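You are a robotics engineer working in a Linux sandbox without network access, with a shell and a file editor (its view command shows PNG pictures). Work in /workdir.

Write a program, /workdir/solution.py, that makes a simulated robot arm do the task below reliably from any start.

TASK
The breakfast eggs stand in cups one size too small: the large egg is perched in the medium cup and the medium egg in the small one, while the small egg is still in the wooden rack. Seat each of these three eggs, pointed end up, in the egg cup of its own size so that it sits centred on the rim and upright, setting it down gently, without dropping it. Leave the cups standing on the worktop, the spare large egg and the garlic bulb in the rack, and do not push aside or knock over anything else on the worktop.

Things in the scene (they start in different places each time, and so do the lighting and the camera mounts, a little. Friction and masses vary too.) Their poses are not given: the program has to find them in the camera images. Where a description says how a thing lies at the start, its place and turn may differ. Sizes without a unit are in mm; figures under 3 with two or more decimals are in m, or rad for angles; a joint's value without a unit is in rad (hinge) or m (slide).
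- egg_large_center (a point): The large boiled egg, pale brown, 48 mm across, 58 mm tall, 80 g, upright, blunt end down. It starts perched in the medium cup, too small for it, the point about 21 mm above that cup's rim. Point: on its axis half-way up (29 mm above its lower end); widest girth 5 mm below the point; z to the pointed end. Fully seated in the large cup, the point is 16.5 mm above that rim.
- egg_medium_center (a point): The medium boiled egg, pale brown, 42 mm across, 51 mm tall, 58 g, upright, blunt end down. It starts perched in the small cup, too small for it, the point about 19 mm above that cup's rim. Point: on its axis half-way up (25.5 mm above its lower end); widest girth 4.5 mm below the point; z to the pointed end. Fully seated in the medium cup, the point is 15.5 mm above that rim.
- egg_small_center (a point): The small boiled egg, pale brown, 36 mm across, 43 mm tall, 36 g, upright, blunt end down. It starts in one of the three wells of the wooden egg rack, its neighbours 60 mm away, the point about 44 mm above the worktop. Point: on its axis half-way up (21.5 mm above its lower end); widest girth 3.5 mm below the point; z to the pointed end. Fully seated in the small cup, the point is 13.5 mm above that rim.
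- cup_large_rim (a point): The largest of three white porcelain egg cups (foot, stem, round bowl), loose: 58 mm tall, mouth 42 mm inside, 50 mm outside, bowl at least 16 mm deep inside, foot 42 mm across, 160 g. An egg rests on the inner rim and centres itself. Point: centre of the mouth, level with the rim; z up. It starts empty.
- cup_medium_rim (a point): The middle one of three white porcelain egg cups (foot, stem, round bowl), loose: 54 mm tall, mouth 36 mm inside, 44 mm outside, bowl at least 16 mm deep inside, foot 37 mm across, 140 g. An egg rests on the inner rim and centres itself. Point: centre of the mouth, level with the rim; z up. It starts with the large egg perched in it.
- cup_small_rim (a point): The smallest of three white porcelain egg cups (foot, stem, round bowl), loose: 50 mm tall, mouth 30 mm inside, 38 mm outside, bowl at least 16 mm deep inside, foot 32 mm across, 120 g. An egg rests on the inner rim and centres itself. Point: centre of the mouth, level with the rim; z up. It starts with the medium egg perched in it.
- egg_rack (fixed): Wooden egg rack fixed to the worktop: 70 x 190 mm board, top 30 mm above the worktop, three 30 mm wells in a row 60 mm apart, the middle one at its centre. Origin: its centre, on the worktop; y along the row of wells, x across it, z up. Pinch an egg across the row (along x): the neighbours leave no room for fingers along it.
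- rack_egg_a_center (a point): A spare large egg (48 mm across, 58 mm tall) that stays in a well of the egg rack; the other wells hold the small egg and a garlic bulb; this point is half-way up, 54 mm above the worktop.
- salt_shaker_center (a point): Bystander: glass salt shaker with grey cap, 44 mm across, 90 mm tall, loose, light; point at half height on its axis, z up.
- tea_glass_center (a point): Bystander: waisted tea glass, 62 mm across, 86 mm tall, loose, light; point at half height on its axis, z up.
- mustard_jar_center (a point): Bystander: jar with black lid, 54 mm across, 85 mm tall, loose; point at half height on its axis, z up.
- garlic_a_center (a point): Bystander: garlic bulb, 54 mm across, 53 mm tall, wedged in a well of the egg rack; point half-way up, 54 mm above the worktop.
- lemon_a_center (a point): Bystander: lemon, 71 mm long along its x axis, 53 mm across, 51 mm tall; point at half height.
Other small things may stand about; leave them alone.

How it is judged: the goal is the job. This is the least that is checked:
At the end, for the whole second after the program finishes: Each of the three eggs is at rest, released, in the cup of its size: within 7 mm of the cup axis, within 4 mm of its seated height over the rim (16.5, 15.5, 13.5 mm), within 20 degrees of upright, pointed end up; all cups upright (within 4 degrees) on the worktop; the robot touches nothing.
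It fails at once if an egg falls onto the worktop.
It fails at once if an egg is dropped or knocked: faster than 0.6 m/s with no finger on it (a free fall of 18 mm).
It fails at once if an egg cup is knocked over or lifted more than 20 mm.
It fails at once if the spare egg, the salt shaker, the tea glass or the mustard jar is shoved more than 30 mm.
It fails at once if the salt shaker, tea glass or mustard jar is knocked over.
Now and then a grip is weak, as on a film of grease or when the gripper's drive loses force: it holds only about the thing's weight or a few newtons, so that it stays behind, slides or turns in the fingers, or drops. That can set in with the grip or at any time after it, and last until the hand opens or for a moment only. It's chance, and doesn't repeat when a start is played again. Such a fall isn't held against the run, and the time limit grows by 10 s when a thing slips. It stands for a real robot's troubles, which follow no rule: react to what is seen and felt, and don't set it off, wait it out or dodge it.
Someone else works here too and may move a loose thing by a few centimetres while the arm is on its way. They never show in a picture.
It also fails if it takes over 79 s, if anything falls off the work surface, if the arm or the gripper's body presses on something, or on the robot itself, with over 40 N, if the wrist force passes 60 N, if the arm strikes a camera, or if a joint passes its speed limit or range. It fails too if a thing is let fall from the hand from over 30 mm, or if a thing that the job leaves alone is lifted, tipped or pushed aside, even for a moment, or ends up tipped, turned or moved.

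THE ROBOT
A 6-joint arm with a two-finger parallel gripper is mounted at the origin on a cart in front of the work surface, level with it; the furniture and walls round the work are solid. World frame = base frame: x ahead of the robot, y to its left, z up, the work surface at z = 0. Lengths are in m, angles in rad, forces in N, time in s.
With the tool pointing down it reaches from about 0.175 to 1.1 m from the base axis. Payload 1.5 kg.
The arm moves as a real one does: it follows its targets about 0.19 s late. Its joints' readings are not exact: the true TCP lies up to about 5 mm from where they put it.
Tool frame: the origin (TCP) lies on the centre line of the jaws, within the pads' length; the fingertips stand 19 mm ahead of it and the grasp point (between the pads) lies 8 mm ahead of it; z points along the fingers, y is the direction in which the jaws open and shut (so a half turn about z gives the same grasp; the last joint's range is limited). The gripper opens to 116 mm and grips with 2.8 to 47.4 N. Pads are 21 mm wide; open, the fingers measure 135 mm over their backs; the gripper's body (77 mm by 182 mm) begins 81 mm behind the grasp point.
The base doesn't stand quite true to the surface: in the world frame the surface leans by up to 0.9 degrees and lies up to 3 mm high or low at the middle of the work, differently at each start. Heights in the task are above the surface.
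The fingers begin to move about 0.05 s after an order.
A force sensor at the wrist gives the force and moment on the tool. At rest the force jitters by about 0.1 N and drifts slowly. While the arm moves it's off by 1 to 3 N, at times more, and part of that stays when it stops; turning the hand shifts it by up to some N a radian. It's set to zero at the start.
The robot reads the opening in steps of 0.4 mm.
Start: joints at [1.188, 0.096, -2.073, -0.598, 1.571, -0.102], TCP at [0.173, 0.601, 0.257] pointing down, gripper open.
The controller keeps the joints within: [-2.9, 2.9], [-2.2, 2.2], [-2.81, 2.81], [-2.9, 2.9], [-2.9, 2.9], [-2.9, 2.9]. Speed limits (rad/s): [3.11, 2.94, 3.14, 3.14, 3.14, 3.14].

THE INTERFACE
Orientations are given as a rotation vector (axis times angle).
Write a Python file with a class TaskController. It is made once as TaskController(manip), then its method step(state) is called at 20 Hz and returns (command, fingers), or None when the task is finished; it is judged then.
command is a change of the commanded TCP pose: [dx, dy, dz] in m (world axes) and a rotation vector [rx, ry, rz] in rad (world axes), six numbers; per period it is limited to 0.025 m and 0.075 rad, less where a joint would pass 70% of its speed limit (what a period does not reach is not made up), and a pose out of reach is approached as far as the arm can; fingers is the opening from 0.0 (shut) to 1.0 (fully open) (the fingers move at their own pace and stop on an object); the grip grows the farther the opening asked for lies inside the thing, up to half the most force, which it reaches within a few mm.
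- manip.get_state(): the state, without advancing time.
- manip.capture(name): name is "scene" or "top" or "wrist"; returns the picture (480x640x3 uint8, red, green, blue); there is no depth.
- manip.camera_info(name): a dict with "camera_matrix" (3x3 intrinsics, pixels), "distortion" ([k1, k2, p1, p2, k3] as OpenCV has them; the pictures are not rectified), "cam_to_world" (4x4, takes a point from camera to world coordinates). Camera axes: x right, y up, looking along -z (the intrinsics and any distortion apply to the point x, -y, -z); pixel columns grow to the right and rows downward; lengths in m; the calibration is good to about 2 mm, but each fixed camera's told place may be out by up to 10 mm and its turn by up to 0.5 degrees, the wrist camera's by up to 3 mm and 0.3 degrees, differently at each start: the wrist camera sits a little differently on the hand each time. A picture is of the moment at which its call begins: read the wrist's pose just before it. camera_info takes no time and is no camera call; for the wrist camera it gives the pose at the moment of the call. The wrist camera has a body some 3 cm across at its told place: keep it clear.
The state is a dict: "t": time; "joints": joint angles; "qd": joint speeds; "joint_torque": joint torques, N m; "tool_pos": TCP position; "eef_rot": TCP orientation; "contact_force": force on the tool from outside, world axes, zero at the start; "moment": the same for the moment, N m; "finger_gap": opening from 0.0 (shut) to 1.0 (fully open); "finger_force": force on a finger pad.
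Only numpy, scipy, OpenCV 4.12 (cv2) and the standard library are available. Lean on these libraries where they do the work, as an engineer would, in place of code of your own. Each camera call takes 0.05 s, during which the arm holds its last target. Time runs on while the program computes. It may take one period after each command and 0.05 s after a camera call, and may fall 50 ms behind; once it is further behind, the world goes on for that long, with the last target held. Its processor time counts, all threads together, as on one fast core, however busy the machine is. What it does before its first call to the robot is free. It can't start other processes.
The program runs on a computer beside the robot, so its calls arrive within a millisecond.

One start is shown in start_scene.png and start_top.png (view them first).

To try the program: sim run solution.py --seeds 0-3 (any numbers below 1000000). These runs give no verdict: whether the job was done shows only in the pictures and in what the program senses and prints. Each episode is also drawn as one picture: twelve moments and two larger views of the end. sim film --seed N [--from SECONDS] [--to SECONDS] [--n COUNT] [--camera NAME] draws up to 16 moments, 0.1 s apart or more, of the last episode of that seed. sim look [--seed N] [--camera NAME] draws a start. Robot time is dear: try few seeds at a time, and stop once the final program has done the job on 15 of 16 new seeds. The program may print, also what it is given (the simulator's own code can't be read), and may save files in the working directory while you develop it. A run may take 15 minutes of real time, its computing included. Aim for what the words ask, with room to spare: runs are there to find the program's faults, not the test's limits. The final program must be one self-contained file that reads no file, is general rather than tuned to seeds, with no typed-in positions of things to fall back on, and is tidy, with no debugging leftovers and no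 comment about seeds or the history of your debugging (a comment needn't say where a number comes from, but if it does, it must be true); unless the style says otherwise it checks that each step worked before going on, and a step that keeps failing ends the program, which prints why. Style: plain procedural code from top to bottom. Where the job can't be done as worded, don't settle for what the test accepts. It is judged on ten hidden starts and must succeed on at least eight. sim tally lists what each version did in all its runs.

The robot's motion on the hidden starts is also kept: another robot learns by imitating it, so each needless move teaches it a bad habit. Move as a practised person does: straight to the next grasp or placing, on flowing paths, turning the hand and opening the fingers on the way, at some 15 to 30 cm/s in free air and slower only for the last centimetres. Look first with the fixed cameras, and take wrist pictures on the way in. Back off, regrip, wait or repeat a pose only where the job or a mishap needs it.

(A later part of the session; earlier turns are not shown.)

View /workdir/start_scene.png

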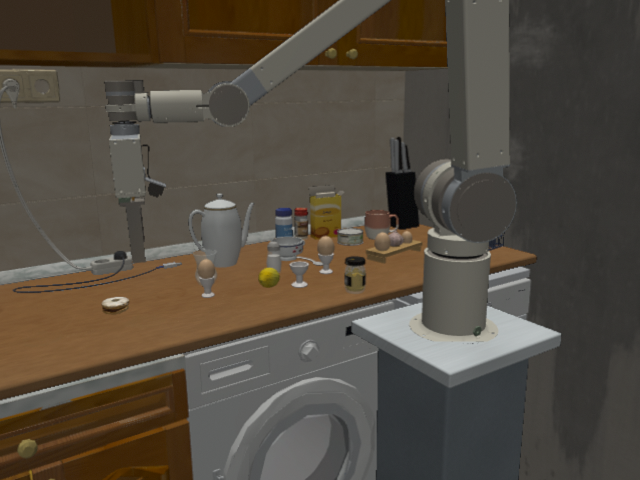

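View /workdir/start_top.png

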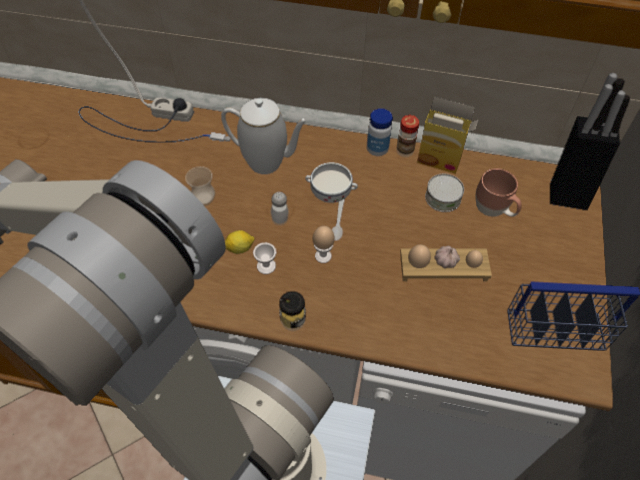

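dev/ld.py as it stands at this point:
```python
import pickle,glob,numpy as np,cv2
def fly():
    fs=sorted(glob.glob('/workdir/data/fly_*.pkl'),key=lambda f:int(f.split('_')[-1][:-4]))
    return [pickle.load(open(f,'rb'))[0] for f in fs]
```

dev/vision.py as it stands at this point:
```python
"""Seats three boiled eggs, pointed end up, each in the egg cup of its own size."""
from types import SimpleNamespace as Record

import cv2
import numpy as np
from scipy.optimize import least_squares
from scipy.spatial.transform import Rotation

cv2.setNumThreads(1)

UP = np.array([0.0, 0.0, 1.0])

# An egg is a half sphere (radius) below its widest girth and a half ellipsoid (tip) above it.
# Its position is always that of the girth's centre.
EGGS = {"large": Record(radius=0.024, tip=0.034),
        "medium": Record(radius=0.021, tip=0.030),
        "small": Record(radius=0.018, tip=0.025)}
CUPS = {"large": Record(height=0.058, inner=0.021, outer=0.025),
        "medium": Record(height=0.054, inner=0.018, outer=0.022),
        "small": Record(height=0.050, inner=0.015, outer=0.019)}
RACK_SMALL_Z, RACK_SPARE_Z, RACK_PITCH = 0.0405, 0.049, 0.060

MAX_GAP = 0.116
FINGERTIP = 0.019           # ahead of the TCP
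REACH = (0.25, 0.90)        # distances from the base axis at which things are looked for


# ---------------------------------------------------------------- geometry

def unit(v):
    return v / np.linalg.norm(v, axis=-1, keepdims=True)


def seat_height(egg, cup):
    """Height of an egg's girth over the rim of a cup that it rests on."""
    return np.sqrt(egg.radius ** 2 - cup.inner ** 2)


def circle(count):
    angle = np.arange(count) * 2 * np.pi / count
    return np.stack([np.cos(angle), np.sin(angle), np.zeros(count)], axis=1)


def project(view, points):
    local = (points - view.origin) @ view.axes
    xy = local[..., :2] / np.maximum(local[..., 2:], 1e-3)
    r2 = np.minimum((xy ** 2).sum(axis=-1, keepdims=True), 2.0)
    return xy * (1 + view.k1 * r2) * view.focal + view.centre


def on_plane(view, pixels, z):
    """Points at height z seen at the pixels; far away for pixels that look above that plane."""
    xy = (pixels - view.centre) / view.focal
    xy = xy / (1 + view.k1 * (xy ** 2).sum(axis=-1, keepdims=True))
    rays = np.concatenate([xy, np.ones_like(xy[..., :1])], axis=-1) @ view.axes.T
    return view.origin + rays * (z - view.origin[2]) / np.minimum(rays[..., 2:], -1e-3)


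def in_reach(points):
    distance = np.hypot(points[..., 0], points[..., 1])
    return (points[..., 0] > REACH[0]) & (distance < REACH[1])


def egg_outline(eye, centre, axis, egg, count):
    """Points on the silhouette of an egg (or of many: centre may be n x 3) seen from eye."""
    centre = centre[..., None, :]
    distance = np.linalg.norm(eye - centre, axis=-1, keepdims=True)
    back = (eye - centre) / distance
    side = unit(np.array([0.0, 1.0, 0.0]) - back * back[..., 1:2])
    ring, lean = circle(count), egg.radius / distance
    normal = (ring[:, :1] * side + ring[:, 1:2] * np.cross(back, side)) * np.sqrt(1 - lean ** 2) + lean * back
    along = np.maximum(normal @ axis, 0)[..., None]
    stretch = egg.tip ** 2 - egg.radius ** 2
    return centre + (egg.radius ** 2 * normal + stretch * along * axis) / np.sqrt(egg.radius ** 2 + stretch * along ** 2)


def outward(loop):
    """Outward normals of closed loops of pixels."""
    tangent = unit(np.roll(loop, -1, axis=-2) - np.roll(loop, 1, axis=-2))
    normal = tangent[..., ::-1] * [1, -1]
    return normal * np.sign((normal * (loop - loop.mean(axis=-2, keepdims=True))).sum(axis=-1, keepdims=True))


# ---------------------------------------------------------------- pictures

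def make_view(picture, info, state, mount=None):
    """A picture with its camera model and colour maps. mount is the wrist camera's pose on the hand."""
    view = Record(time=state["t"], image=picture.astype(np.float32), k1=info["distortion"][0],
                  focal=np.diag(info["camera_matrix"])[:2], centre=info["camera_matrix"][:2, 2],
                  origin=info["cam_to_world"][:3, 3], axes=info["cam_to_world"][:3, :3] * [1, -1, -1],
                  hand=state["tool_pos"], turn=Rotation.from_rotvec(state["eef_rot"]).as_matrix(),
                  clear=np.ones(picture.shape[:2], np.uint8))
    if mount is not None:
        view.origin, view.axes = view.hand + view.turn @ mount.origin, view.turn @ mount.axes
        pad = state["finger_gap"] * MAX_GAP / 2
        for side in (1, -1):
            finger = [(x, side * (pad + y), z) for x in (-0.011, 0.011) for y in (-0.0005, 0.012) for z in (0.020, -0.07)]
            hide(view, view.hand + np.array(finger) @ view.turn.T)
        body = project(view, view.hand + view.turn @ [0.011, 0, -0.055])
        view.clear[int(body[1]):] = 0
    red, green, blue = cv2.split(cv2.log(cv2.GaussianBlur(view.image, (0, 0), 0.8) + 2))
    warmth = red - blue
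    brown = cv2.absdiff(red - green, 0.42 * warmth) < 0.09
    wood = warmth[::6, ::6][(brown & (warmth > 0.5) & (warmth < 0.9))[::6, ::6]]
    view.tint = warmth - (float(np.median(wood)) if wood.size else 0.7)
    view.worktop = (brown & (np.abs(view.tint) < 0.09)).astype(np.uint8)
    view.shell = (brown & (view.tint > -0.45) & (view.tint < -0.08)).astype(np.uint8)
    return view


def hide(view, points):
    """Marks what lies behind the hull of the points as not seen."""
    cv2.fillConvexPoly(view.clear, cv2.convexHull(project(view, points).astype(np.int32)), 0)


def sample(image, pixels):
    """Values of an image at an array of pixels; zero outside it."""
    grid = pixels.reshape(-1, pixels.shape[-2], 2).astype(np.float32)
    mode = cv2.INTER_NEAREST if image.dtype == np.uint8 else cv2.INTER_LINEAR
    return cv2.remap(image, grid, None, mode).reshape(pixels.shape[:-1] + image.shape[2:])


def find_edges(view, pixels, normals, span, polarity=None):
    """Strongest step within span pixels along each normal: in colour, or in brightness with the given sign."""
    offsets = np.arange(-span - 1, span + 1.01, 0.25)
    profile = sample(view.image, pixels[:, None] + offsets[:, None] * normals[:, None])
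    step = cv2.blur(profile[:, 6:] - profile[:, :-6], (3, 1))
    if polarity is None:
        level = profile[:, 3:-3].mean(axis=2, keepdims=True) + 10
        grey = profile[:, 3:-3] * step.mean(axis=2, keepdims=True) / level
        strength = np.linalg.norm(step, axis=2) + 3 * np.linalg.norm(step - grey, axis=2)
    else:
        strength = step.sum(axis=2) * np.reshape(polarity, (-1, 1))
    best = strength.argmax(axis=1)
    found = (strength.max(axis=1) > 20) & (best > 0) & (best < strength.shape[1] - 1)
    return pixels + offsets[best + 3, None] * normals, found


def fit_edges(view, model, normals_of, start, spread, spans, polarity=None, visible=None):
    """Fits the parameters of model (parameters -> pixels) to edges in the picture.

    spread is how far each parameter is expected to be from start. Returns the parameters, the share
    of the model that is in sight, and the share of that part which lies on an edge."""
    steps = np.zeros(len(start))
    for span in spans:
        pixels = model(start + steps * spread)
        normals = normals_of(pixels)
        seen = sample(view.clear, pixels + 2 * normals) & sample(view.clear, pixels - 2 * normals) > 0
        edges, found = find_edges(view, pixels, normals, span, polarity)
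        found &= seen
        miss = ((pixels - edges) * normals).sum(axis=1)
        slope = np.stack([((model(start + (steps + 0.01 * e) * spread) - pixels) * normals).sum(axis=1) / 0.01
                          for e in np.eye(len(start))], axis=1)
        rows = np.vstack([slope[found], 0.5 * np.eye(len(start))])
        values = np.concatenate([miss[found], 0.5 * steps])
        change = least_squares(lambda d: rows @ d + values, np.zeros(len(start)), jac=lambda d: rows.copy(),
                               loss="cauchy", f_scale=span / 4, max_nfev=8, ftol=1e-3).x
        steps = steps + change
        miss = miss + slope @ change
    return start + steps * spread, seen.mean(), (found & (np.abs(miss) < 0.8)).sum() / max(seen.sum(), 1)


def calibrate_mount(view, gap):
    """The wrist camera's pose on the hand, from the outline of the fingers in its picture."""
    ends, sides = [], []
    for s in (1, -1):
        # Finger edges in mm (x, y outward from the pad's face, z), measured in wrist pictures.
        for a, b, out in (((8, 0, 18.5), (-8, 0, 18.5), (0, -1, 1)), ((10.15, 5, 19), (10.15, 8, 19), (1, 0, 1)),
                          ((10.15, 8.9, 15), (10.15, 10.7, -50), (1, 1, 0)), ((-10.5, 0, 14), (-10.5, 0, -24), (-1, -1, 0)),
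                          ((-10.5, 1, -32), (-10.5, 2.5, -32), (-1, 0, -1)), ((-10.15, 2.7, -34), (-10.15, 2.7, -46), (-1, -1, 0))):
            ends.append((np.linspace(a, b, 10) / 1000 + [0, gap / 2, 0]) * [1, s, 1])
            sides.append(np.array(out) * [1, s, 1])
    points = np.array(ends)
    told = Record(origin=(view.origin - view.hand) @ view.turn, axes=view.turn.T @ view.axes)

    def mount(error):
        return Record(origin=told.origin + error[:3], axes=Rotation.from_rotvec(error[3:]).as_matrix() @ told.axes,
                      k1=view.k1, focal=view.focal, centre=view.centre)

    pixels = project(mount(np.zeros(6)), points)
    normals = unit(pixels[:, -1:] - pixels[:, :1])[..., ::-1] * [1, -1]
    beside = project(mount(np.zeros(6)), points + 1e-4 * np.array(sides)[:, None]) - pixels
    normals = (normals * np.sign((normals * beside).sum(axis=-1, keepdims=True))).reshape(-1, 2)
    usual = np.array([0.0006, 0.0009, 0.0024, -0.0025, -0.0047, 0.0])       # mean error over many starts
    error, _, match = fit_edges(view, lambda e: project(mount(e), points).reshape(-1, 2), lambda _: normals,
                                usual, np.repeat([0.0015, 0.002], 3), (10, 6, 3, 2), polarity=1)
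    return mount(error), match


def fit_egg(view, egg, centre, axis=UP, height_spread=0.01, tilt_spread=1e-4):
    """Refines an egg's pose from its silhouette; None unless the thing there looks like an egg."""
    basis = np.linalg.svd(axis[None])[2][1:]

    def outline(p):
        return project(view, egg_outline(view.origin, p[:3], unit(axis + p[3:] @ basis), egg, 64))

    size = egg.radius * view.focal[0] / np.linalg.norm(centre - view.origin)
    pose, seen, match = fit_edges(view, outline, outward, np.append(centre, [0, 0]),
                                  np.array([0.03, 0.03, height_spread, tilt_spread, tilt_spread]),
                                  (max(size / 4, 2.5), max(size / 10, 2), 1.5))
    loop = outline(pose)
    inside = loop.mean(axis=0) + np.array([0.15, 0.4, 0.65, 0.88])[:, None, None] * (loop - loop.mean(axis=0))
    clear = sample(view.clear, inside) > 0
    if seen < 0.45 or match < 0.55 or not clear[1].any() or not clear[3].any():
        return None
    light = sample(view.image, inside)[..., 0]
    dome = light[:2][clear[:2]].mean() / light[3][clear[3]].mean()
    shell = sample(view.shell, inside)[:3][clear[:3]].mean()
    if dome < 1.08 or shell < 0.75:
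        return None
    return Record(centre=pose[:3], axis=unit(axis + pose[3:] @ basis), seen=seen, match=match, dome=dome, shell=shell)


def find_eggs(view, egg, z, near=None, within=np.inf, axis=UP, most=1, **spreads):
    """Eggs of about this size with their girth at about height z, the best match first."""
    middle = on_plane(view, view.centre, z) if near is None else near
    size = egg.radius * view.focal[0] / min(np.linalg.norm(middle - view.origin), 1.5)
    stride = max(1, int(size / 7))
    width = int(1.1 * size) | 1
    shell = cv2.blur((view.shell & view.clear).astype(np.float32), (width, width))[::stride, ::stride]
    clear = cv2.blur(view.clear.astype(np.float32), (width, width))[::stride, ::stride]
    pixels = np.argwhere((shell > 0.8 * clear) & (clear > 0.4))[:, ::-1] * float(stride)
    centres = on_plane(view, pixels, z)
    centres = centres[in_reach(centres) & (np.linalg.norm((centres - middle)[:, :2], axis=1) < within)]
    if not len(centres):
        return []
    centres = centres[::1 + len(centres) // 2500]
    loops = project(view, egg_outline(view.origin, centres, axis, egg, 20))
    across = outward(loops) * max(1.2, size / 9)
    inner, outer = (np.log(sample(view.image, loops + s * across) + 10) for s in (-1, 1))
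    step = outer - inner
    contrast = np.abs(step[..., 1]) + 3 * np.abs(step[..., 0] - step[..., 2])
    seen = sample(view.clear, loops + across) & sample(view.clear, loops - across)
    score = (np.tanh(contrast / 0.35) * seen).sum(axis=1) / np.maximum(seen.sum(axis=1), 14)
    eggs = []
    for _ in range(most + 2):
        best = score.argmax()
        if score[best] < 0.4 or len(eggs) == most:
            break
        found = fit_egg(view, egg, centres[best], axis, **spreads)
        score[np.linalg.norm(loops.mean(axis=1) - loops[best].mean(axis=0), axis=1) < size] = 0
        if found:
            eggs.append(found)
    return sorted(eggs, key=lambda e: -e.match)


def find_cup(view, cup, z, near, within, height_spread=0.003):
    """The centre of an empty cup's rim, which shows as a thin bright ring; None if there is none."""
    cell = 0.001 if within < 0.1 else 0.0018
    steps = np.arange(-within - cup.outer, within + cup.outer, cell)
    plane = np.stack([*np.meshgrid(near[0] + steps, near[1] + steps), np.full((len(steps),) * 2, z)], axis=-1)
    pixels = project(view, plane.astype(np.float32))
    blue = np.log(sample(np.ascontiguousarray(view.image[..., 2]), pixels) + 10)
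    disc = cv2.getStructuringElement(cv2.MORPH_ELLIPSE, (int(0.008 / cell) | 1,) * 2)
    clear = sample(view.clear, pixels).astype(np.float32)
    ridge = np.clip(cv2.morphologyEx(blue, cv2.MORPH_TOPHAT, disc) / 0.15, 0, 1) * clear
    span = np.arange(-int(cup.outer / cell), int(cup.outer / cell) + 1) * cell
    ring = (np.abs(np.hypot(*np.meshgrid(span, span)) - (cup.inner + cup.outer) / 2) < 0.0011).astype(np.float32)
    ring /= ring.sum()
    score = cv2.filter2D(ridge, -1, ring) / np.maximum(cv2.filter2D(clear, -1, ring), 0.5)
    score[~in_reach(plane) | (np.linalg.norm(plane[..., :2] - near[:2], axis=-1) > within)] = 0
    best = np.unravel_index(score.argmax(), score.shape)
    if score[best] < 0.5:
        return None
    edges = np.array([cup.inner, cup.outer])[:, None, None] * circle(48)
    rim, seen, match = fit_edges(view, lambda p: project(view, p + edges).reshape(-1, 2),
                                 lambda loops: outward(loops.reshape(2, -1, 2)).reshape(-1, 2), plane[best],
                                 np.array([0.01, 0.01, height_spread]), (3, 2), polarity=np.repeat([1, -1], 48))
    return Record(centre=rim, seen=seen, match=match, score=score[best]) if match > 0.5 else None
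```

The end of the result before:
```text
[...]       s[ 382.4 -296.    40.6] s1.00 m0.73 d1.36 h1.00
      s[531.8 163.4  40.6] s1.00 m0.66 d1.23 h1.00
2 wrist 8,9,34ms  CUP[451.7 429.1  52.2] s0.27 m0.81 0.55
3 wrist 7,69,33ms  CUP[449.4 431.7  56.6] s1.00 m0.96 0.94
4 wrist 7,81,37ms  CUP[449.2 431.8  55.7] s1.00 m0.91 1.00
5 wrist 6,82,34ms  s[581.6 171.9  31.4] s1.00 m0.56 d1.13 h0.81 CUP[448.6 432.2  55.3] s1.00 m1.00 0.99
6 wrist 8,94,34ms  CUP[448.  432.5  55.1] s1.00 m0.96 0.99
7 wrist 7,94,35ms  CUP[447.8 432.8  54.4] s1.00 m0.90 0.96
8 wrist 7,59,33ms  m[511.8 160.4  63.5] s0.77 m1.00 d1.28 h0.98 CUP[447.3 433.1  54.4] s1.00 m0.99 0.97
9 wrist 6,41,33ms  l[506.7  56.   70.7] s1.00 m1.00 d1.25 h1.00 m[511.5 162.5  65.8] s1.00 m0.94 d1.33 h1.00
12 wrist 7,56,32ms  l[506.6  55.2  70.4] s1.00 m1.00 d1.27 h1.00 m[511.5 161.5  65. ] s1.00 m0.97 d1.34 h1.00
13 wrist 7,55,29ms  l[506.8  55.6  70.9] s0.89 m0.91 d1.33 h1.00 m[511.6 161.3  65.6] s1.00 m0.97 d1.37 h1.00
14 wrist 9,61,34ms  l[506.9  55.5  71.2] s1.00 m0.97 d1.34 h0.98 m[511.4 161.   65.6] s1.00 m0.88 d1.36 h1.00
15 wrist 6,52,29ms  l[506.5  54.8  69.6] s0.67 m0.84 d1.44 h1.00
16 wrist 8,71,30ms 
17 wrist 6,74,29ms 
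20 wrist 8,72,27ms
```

```bash
cd /workdir; python3 - <<'E'
s=open('dev/vision.py').read()
a=s.index('def fit_egg');b=s.index('def find_eggs')
s=s[:a]+'''def fit_egg(view, egg, centre, axis=UP, size_spread=0.04, tilt_spread=1e-4, least_match=0.72):
    """Refines an egg's pose from its silhouette; None unless the thing there looks like an egg."""
    distance = np.linalg.norm(centre - view.origin)
    sight, tilts = np.linalg.svd((centre - view.origin)[None])[2], np.linalg.svd(axis[None])[2][1:]

    def pose(p):
        return centre + p[:3] @ sight, unit(axis + p[3:] @ tilts)

    def outline(p):
        return project(view, egg_outline(view.origin, *pose(p), egg, 64))

    size = egg.radius * view.focal[0] / distance
    best, seen, match = fit_edges(view, outline, outward, np.zeros(5),
                                  np.array([size_spread * distance, 0.02, 0.02, tilt_spread, tilt_spread]),
                                  (max(size / 4, 3), max(size / 10, 2), 1.5))
    loop = outline(best)
    inside = loop.mean(axis=0) + np.array([0.15, 0.4, 0.65, 0.88])[:, None, None] * (loop - loop.mean(axis=0))
    clear = sample(view.clear, inside) > 0
    if seen < 0.45 or match < least_match or not clear[1].any() or not clear[3].any():
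        return None
    light = sample(view.image, inside)[..., 0]
    dome = light[:2][clear[:2]].mean() / light[3][clear[3]].mean()
    shell = sample(view.shell, inside)[:3][clear[:3]].mean()
    if dome < 1.08 or shell < 0.7:
        return None
    return Record(centre=pose(best)[0], axis=pose(best)[1], seen=seen, match=match, dome=dome, shell=shell)


'''+s[b:]
s+='''

def spot_eggs(view, egg, z):
    """Eggs in a fixed camera's picture, each taken to be at height z: place, radius, and if a cup is under it."""
    spotted = []
    for found in find_eggs(view, egg, z, most=5, size_spread=0.15, least_match=0.45):
        centre = on_plane(view, project(view, found.centre), z)
        radius = egg.radius * np.linalg.norm(centre - view.origin) / np.linalg.norm(found.centre - view.origin)
        under = centre + np.linspace(-0.035, -0.065, 8)[:, None, None] * UP + 0.003 * circle(6)
        in_cup = np.mean(sample(view.tint, project(view, under)) < -0.33)
        spotted.append(Record(centre=centre, radius=radius, in_cup=in_cup, match=found.match, f=found))
    return spotted
'''
open('dev/vision.py','w').write(s)
E
cat > dev/tv2.py <<'E'
import sys,time;sys.path.insert(0,'dev')
from ld import *
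from vision import *
np.set_printoptions(precision=0,suppress=True,linewidth=170)
rows=[]
for j,L in enumerate(fly()):
    r=[]
    for k in (0,1):
        c,s,i,im=L[k];v=make_view(im,i,s);o=cv2.resize(im[:,:,::-1],None,fx=3,fy=3,interpolation=cv2.INTER_CUBIC)
        for egg,z,col in ((Record(radius=.0225,tip=.032),.067,(0,0,255)),(EGGS['small'],.0405,(0,255,0)))[:1+k]:
          for e in spot_eggs(v,egg,z):
            print(j,c,z,e.centre*1e3,f'r{e.radius*1e3:.1f} cup{e.in_cup:.2f} m{e.match:.2f} d{e.f.dome:.2f} h{e.f.shell:.2f}')
            for u in project(v,egg_outline(v.origin,e.f.centre,UP,egg,24)): cv2.circle(o,tuple((u*3+1).astype(int).tolist()),1,col,-1)
        r.append(o[630:960,450:1380] if k==0 else o[600:930,540:1590])
    rows.append(np.hstack(r))
cv2.imwrite('m.png',np.vstack(rows))
E
python3 dev/tv2.py
```

View /workdir/m.png

```text
0 scene 0.067 [326.  -9.  67.] r22.5 cup0.00 m0.47 d1.16 h0.84
0 top 0.067 [ 476. -193.   67.] r23.5 cup0.08 m1.00 d1.26 h1.00
0 top 0.067 [ 460. -134.   67.] r17.6 cup0.00 m0.81 d1.24 h1.00
0 top 0.0405 [ 477. -134.   40.] r18.0 cup0.00 m0.88 d1.23 h1.00
0 top 0.0405 [ 814. -124.   40.] r15.6 cup0.00 m0.59 d1.16 h0.91
0 top 0.0405 [ 494. -194.   40.] r23.8 cup0.10 m0.55 d1.26 h1.00
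0 top 0.0405 [ 468. -277.   40.] r14.0 cup0.00 m0.50 d1.20 h1.00
1 scene 0.067 [458.  78.  67.] r24.7 cup0.98 m0.81 d1.16 h0.94
1 scene 0.067 [ 474. -159.   67.] r24.0 cup0.00 m0.55 d1.36 h0.88
1 scene 0.067 [ 528. -172.   67.] r19.1 cup0.71 m0.48 d1.27 h0.73
1 scene 0.067 [542.  26.  67.] r21.6 cup0.92 m0.47 d1.49 h0.81
1 scene 0.067 [320.   6.  67.] r21.5 cup0.00 m0.45 d1.19 h0.86
1 top 0.067 [ 479. -167.   67.] r23.3 cup0.08 m1.00 d1.30 h1.00
1 top 0.067 [448.  72.  67.] r23.5 cup0.96 m0.89 d1.31 h1.00
1 top 0.0405 [ 521. -220.   40.] r17.7 cup0.00 m0.97 d1.26 h1.00
1 top 0.0405 [ 810. -139.   40.] r14.9 cup0.00 m0.59 d1.10 h0.86
1 top 0.0405 [465.  77.  40.] r24.2 cup0.96 m0.53 d1.30 h1.00
1 top 0.0405 [ 426. -107.   40.] r14.1 cup0.00 m0.52 d1.19 h1.00
2 top 0.067 [ 427. -245.   67.] r23.3 cup0.00 m1.00 d1.25 h1.00
2 top 0.067 [508.  92.  67.] r23.4 cup0.92 m0.91 d1.25 h1.00
2 top 0.067 [ 445. -303.   67.] r21.9 cup0.00 m0.59 d1.15 h1.00
2 top 0.0405 [ 458. -303.   40.] r17.8 cup0.00 m1.00 d1.21 h1.00
2 top 0.0405 [ 349. -415.   40.] r15.8 cup0.33 m0.70 d1.10 h0.75
2 top 0.0405 [ 450. -251.   40.] r19.7 cup0.00 m0.64 d1.23 h1.00
2 top 0.0405 [ 791. -121.   40.] r15.7 cup0.00 m0.61 d1.12 h0.71
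2 top 0.0405 [531.  97.  40.] r21.3 cup0.73 m0.55 d1.23 h1.00
3 scene 0.067 [ 302. -105.   67.] r21.8 cup0.00 m0.95 d1.25 h1.00
3 scene 0.067 [437.  82.  67.] r19.8 cup1.00 m0.88 d1.22 h1.00
3 scene 0.067 [473. 236.  67.] r23.0 cup1.00 m0.72 d1.20 h0.99
3 top 0.067 [ 394. -188.   67.] r23.4 cup0.00 m1.00 d1.35 h0.96
3 top 0.067 [490.  53.  67.] r20.6 cup1.00 m0.91 d1.25 h0.99
3 top 0.067 [506. 228.  67.] r23.8 cup0.98 m0.89 d1.18 h0.98
3 top 0.0405 [ 394. -248.   40.] r18.0 cup0.00 m0.92 d1.36 h0.97
3 top 0.0405 [508.  58.  40.] r21.2 cup1.00 m0.91 d1.25 h0.99
3 top 0.0405 [ 364. -427.   40.] r15.9 cup0.38 m0.67 d1.08 h0.80
3 top 0.0405 [ 820. -119.   40.] r16.2 cup0.00 m0.64 d1.11 h0.81
3 top 0.0405 [ 405. -184.   40.] r18.3 cup0.00 m0.53 d1.14 h1.00
4 scene 0.067 [530. 364.  67.] r23.6 cup0.81 m0.59 d1.54 h0.86
4 top 0.067 [ 460. -181.   67.] r23.2 cup0.00 m0.86 d1.39 h0.99
4 top 0.067 [449. 129.  67.] r19.8 cup0.96 m0.84 d1.35 h1.00
4 top 0.0405 [ 477. -182.   40.] r23.8 cup0.00 m0.86 d1.39 h0.99
4 top 0.0405 [466. 136.  40.] r20.3 cup0.96 m0.83 d1.35 h1.00
4 top 0.0405 [ 484. -241.   40.] r19.4 cup0.00 m0.72 d1.51 h1.00
5 scene 0.067 [ 408. -164.   67.] r20.1 cup0.00 m0.70 d1.14 h0.78
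5 top 0.067 [ 398. -240.   67.] r23.6 cup0.00 m0.95 d1.37 h1.00
5 top 0.067 [509. 155.  67.] r20.2 cup0.98 m0.89 d1.29 h1.00
5 top 0.067 [508.  51.  67.] r23.2 cup0.88 m0.88 d1.31 h1.00
5 top 0.067 [ 425. -177.   67.] r20.5 cup0.06 m0.53 d1.12 h0.73
5 top 0.0405 [528. 162.  40.] r20.7 cup0.96 m0.91 d1.29 h1.00
5 top 0.0405 [ 383. -296.   40.] r18.3 cup0.00 m0.73 d1.38 h1.00
5 top 0.0405 [531.  56.  40.] r21.4 cup0.67 m0.69 d1.25 h1.00
5 top 0.0405 [354. 580.  40.] r18.2 cup1.00 m0.47 d1.15 h0.73
```

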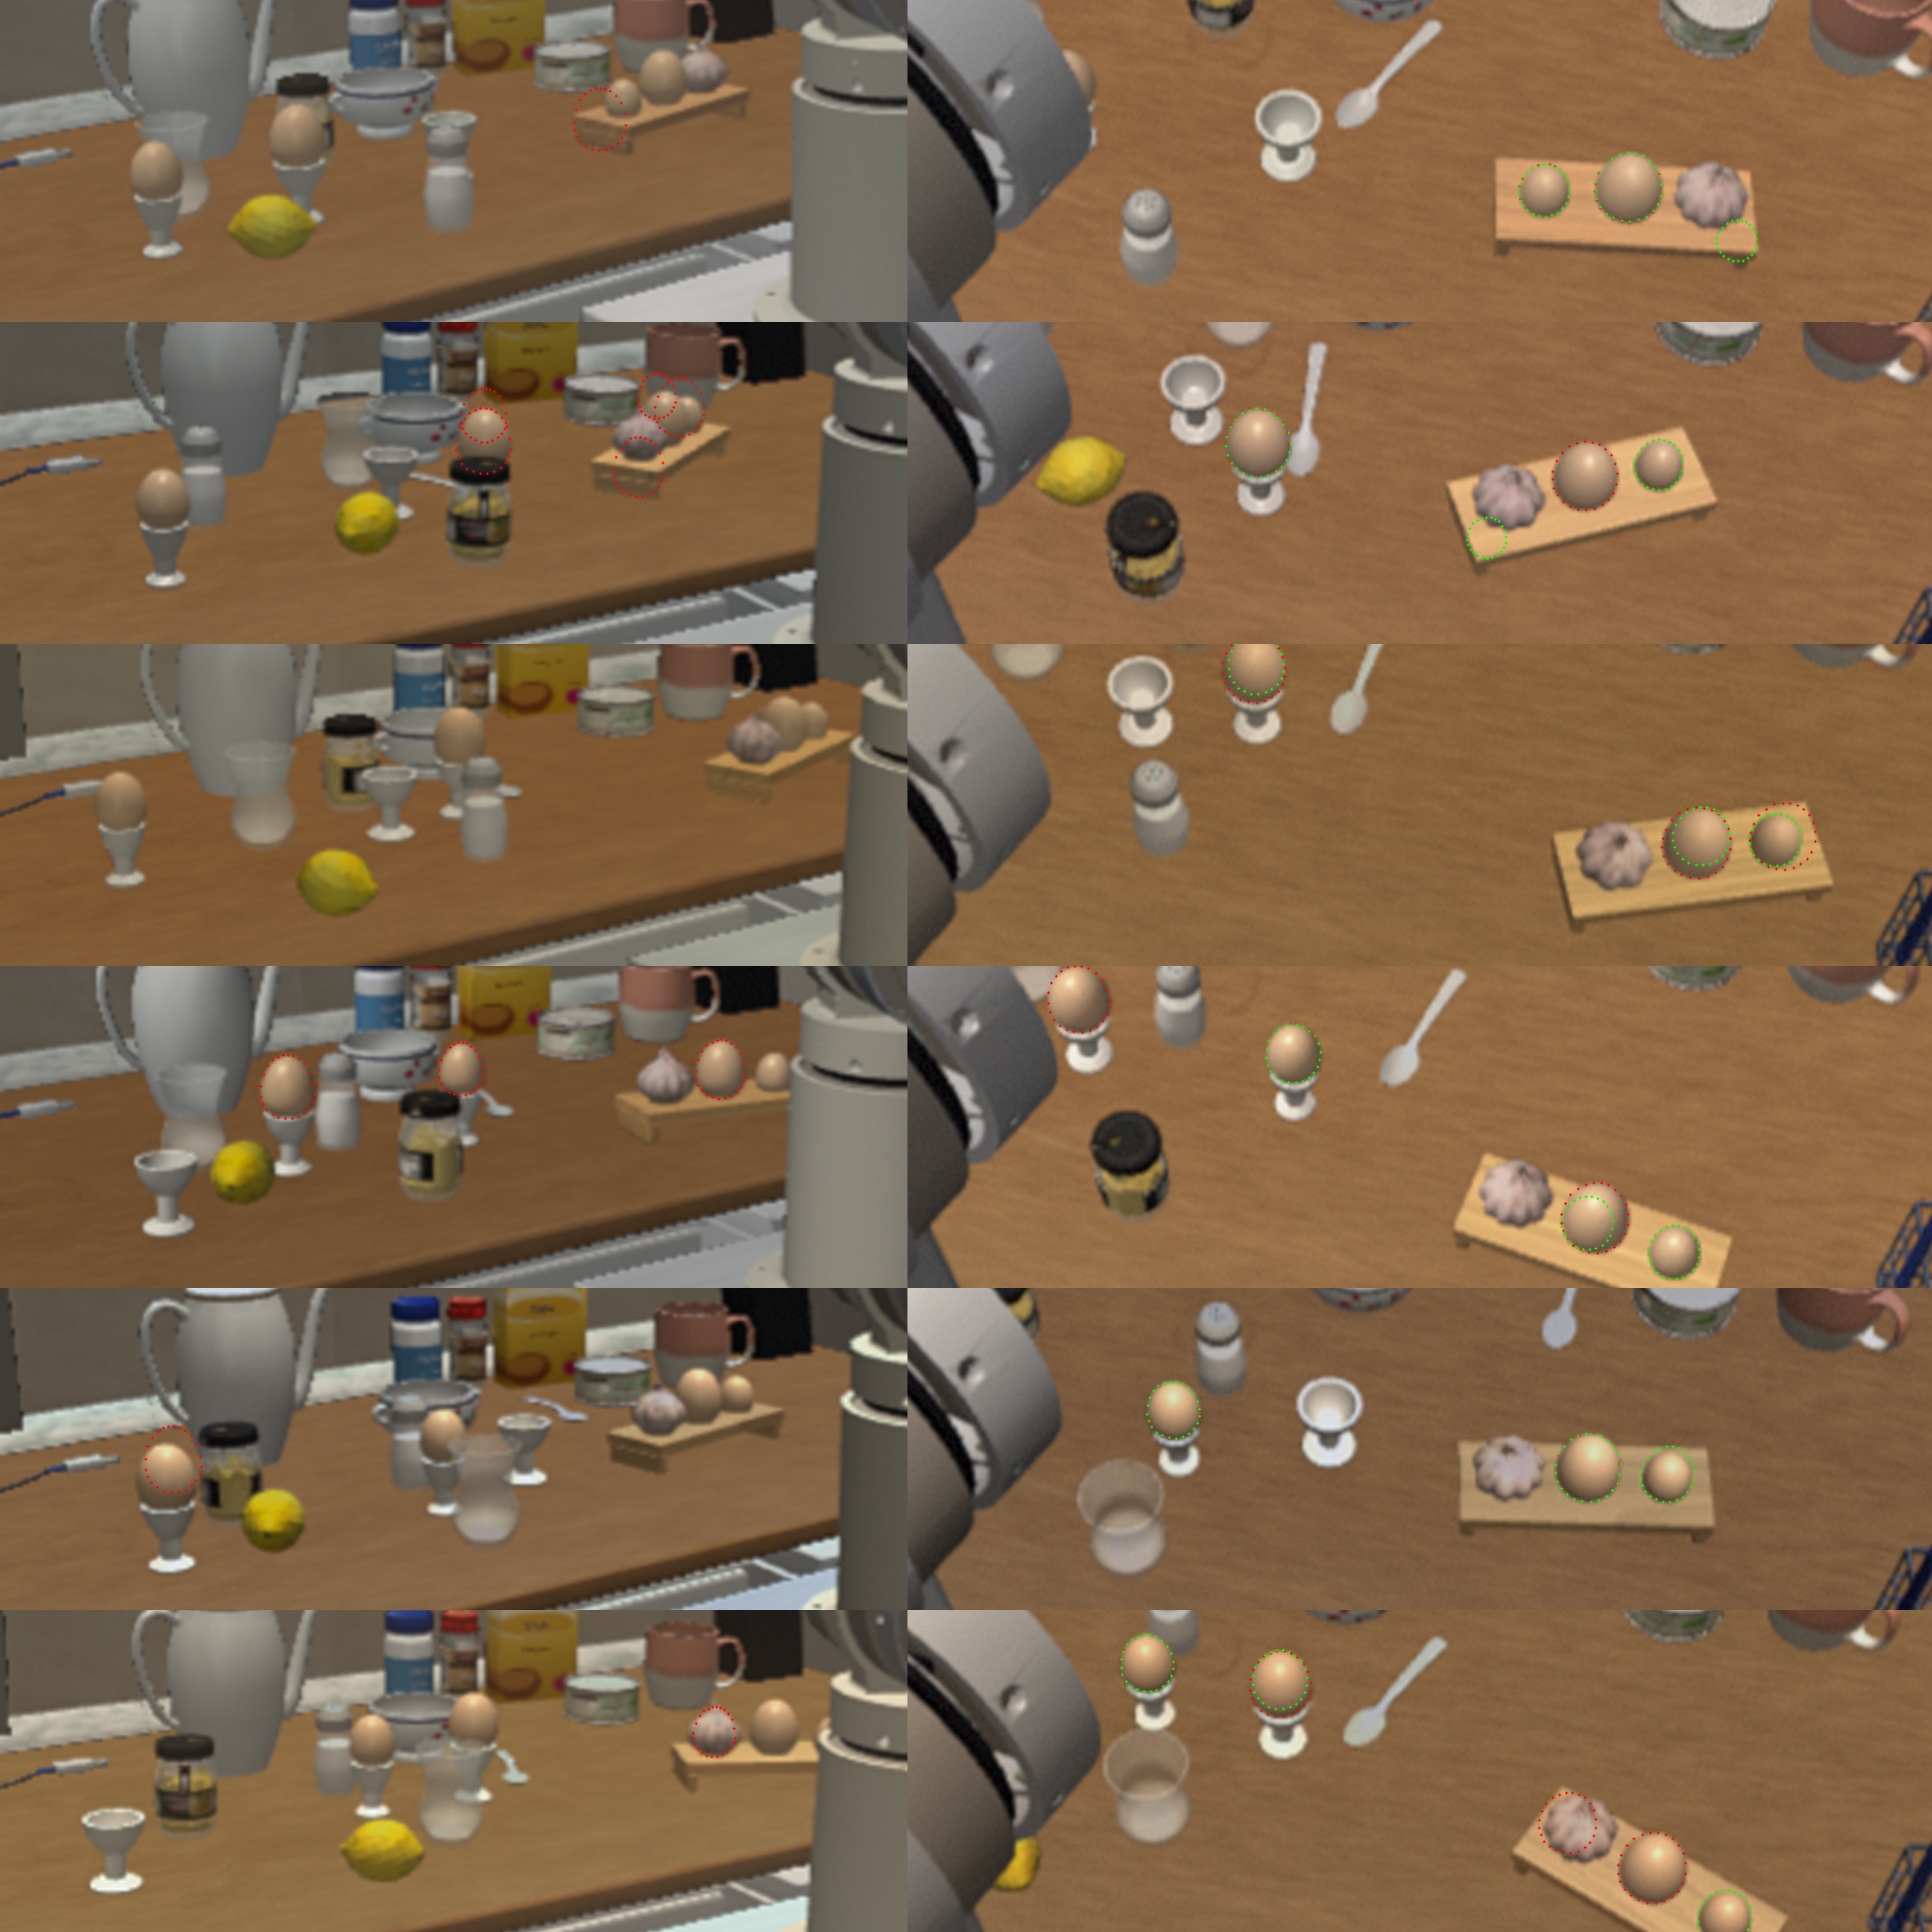

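```bash
cd /workdir; cat > dev/tv3.py <<'E'
import sys,time;sys.path.insert(0,'dev')
from ld import *
import vision
from vision import *
np.set_printoptions(precision=0,suppress=True,linewidth=170)
of=vision.fit_egg
def fe(view,egg,centre,axis,**k):
    k['least_match']=0
    r=of(view,egg,centre,axis,**k);print('  cand',project(view,centre),None if r is None else (round(r.match,2),round(r.dome,2),round(r.shell,2)));return None
vision.fit_egg=fe
rows=[]
for j,L in enumerate(fly()):
    c,s,i,im=L[0];v=make_view(im,i,s);print(j);spot_eggs(v,Record(radius=.0225,tip=.032),.067)
    o=im[:,:,::-1].copy();o[v.shell>0]=o[v.shell>0]//2+np.uint8([0,100,0]);rows.append(cv2.resize(o[200:320,150:470],None,fx=3,fy=3,interpolation=0))
cv2.imwrite('m.png',np.hstack([np.vstack(rows[:3]),np.vstack(rows[3:])]))
E
python3 dev/tv3.py
```

View /workdir/m.png

```text
0
  cand [298. 227.] None
  cand [376. 238.] None
  cand [251. 258.] None
  cand [203. 270.] None
  cand [364. 245.] None
  cand [252. 248.] None
  cand [354. 252.] (np.float64(0.47), np.float32(1.16), np.float64(0.84))
1
  cand [308. 228.] None
  cand [205. 272.] None
  cand [315. 251.] (np.float64(0.81), np.float32(1.16), np.float64(0.94))
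  cand [381. 241.] (np.float64(0.55), np.float32(1.36), np.float64(0.88))
  cand [315. 242.] (np.float64(0.47), np.float32(1.49), np.float64(0.81))
  cand [373. 237.] (np.float64(0.48), np.float32(1.27), np.float64(0.73))
  cand [368. 261.] (np.float64(0.45), np.float32(1.19), np.float64(0.86))
2
  cand [307. 242.] None
  cand [312. 226.] None
  cand [190. 264.] None
  cand [424. 240.] None
  cand [418. 232.] (np.float64(0.42), np.float32(1.26), np.float64(0.99))
  cand [306. 233.] (np.float64(0.36), np.float32(1.18), np.float64(0.91))
3
  cand [396. 247.] (np.float64(0.95), np.float32(1.25), np.float64(1.0))
  cand [299. 226.] None
  cand [248. 253.] (np.float64(0.72), np.float32(1.2), np.float64(0.99))
  cand [307. 245.] (np.float64(0.88), np.float32(1.22), np.float64(1.0))
  cand [413. 250.] None
  cand [392. 239.] None
  cand [255. 247.] None
4
  cand [206. 276.] None
  cand [301. 261.] None
  cand [375. 255.] None
  cand [388. 248.] None
  cand [352. 243.] None
  cand [399. 249.] None
  cand [210. 268.] (np.float64(0.59), np.float32(1.54), np.float64(0.86))
5
  cand [414. 251.] None
  cand [277. 255.] None
  cand [311. 249.] None
  cand [393. 252.] (np.float64(0.7), np.float32(1.14), np.float64(0.78))
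  cand [308. 233.] None
  cand [211. 262.] None
  cand [399. 228.] None
```

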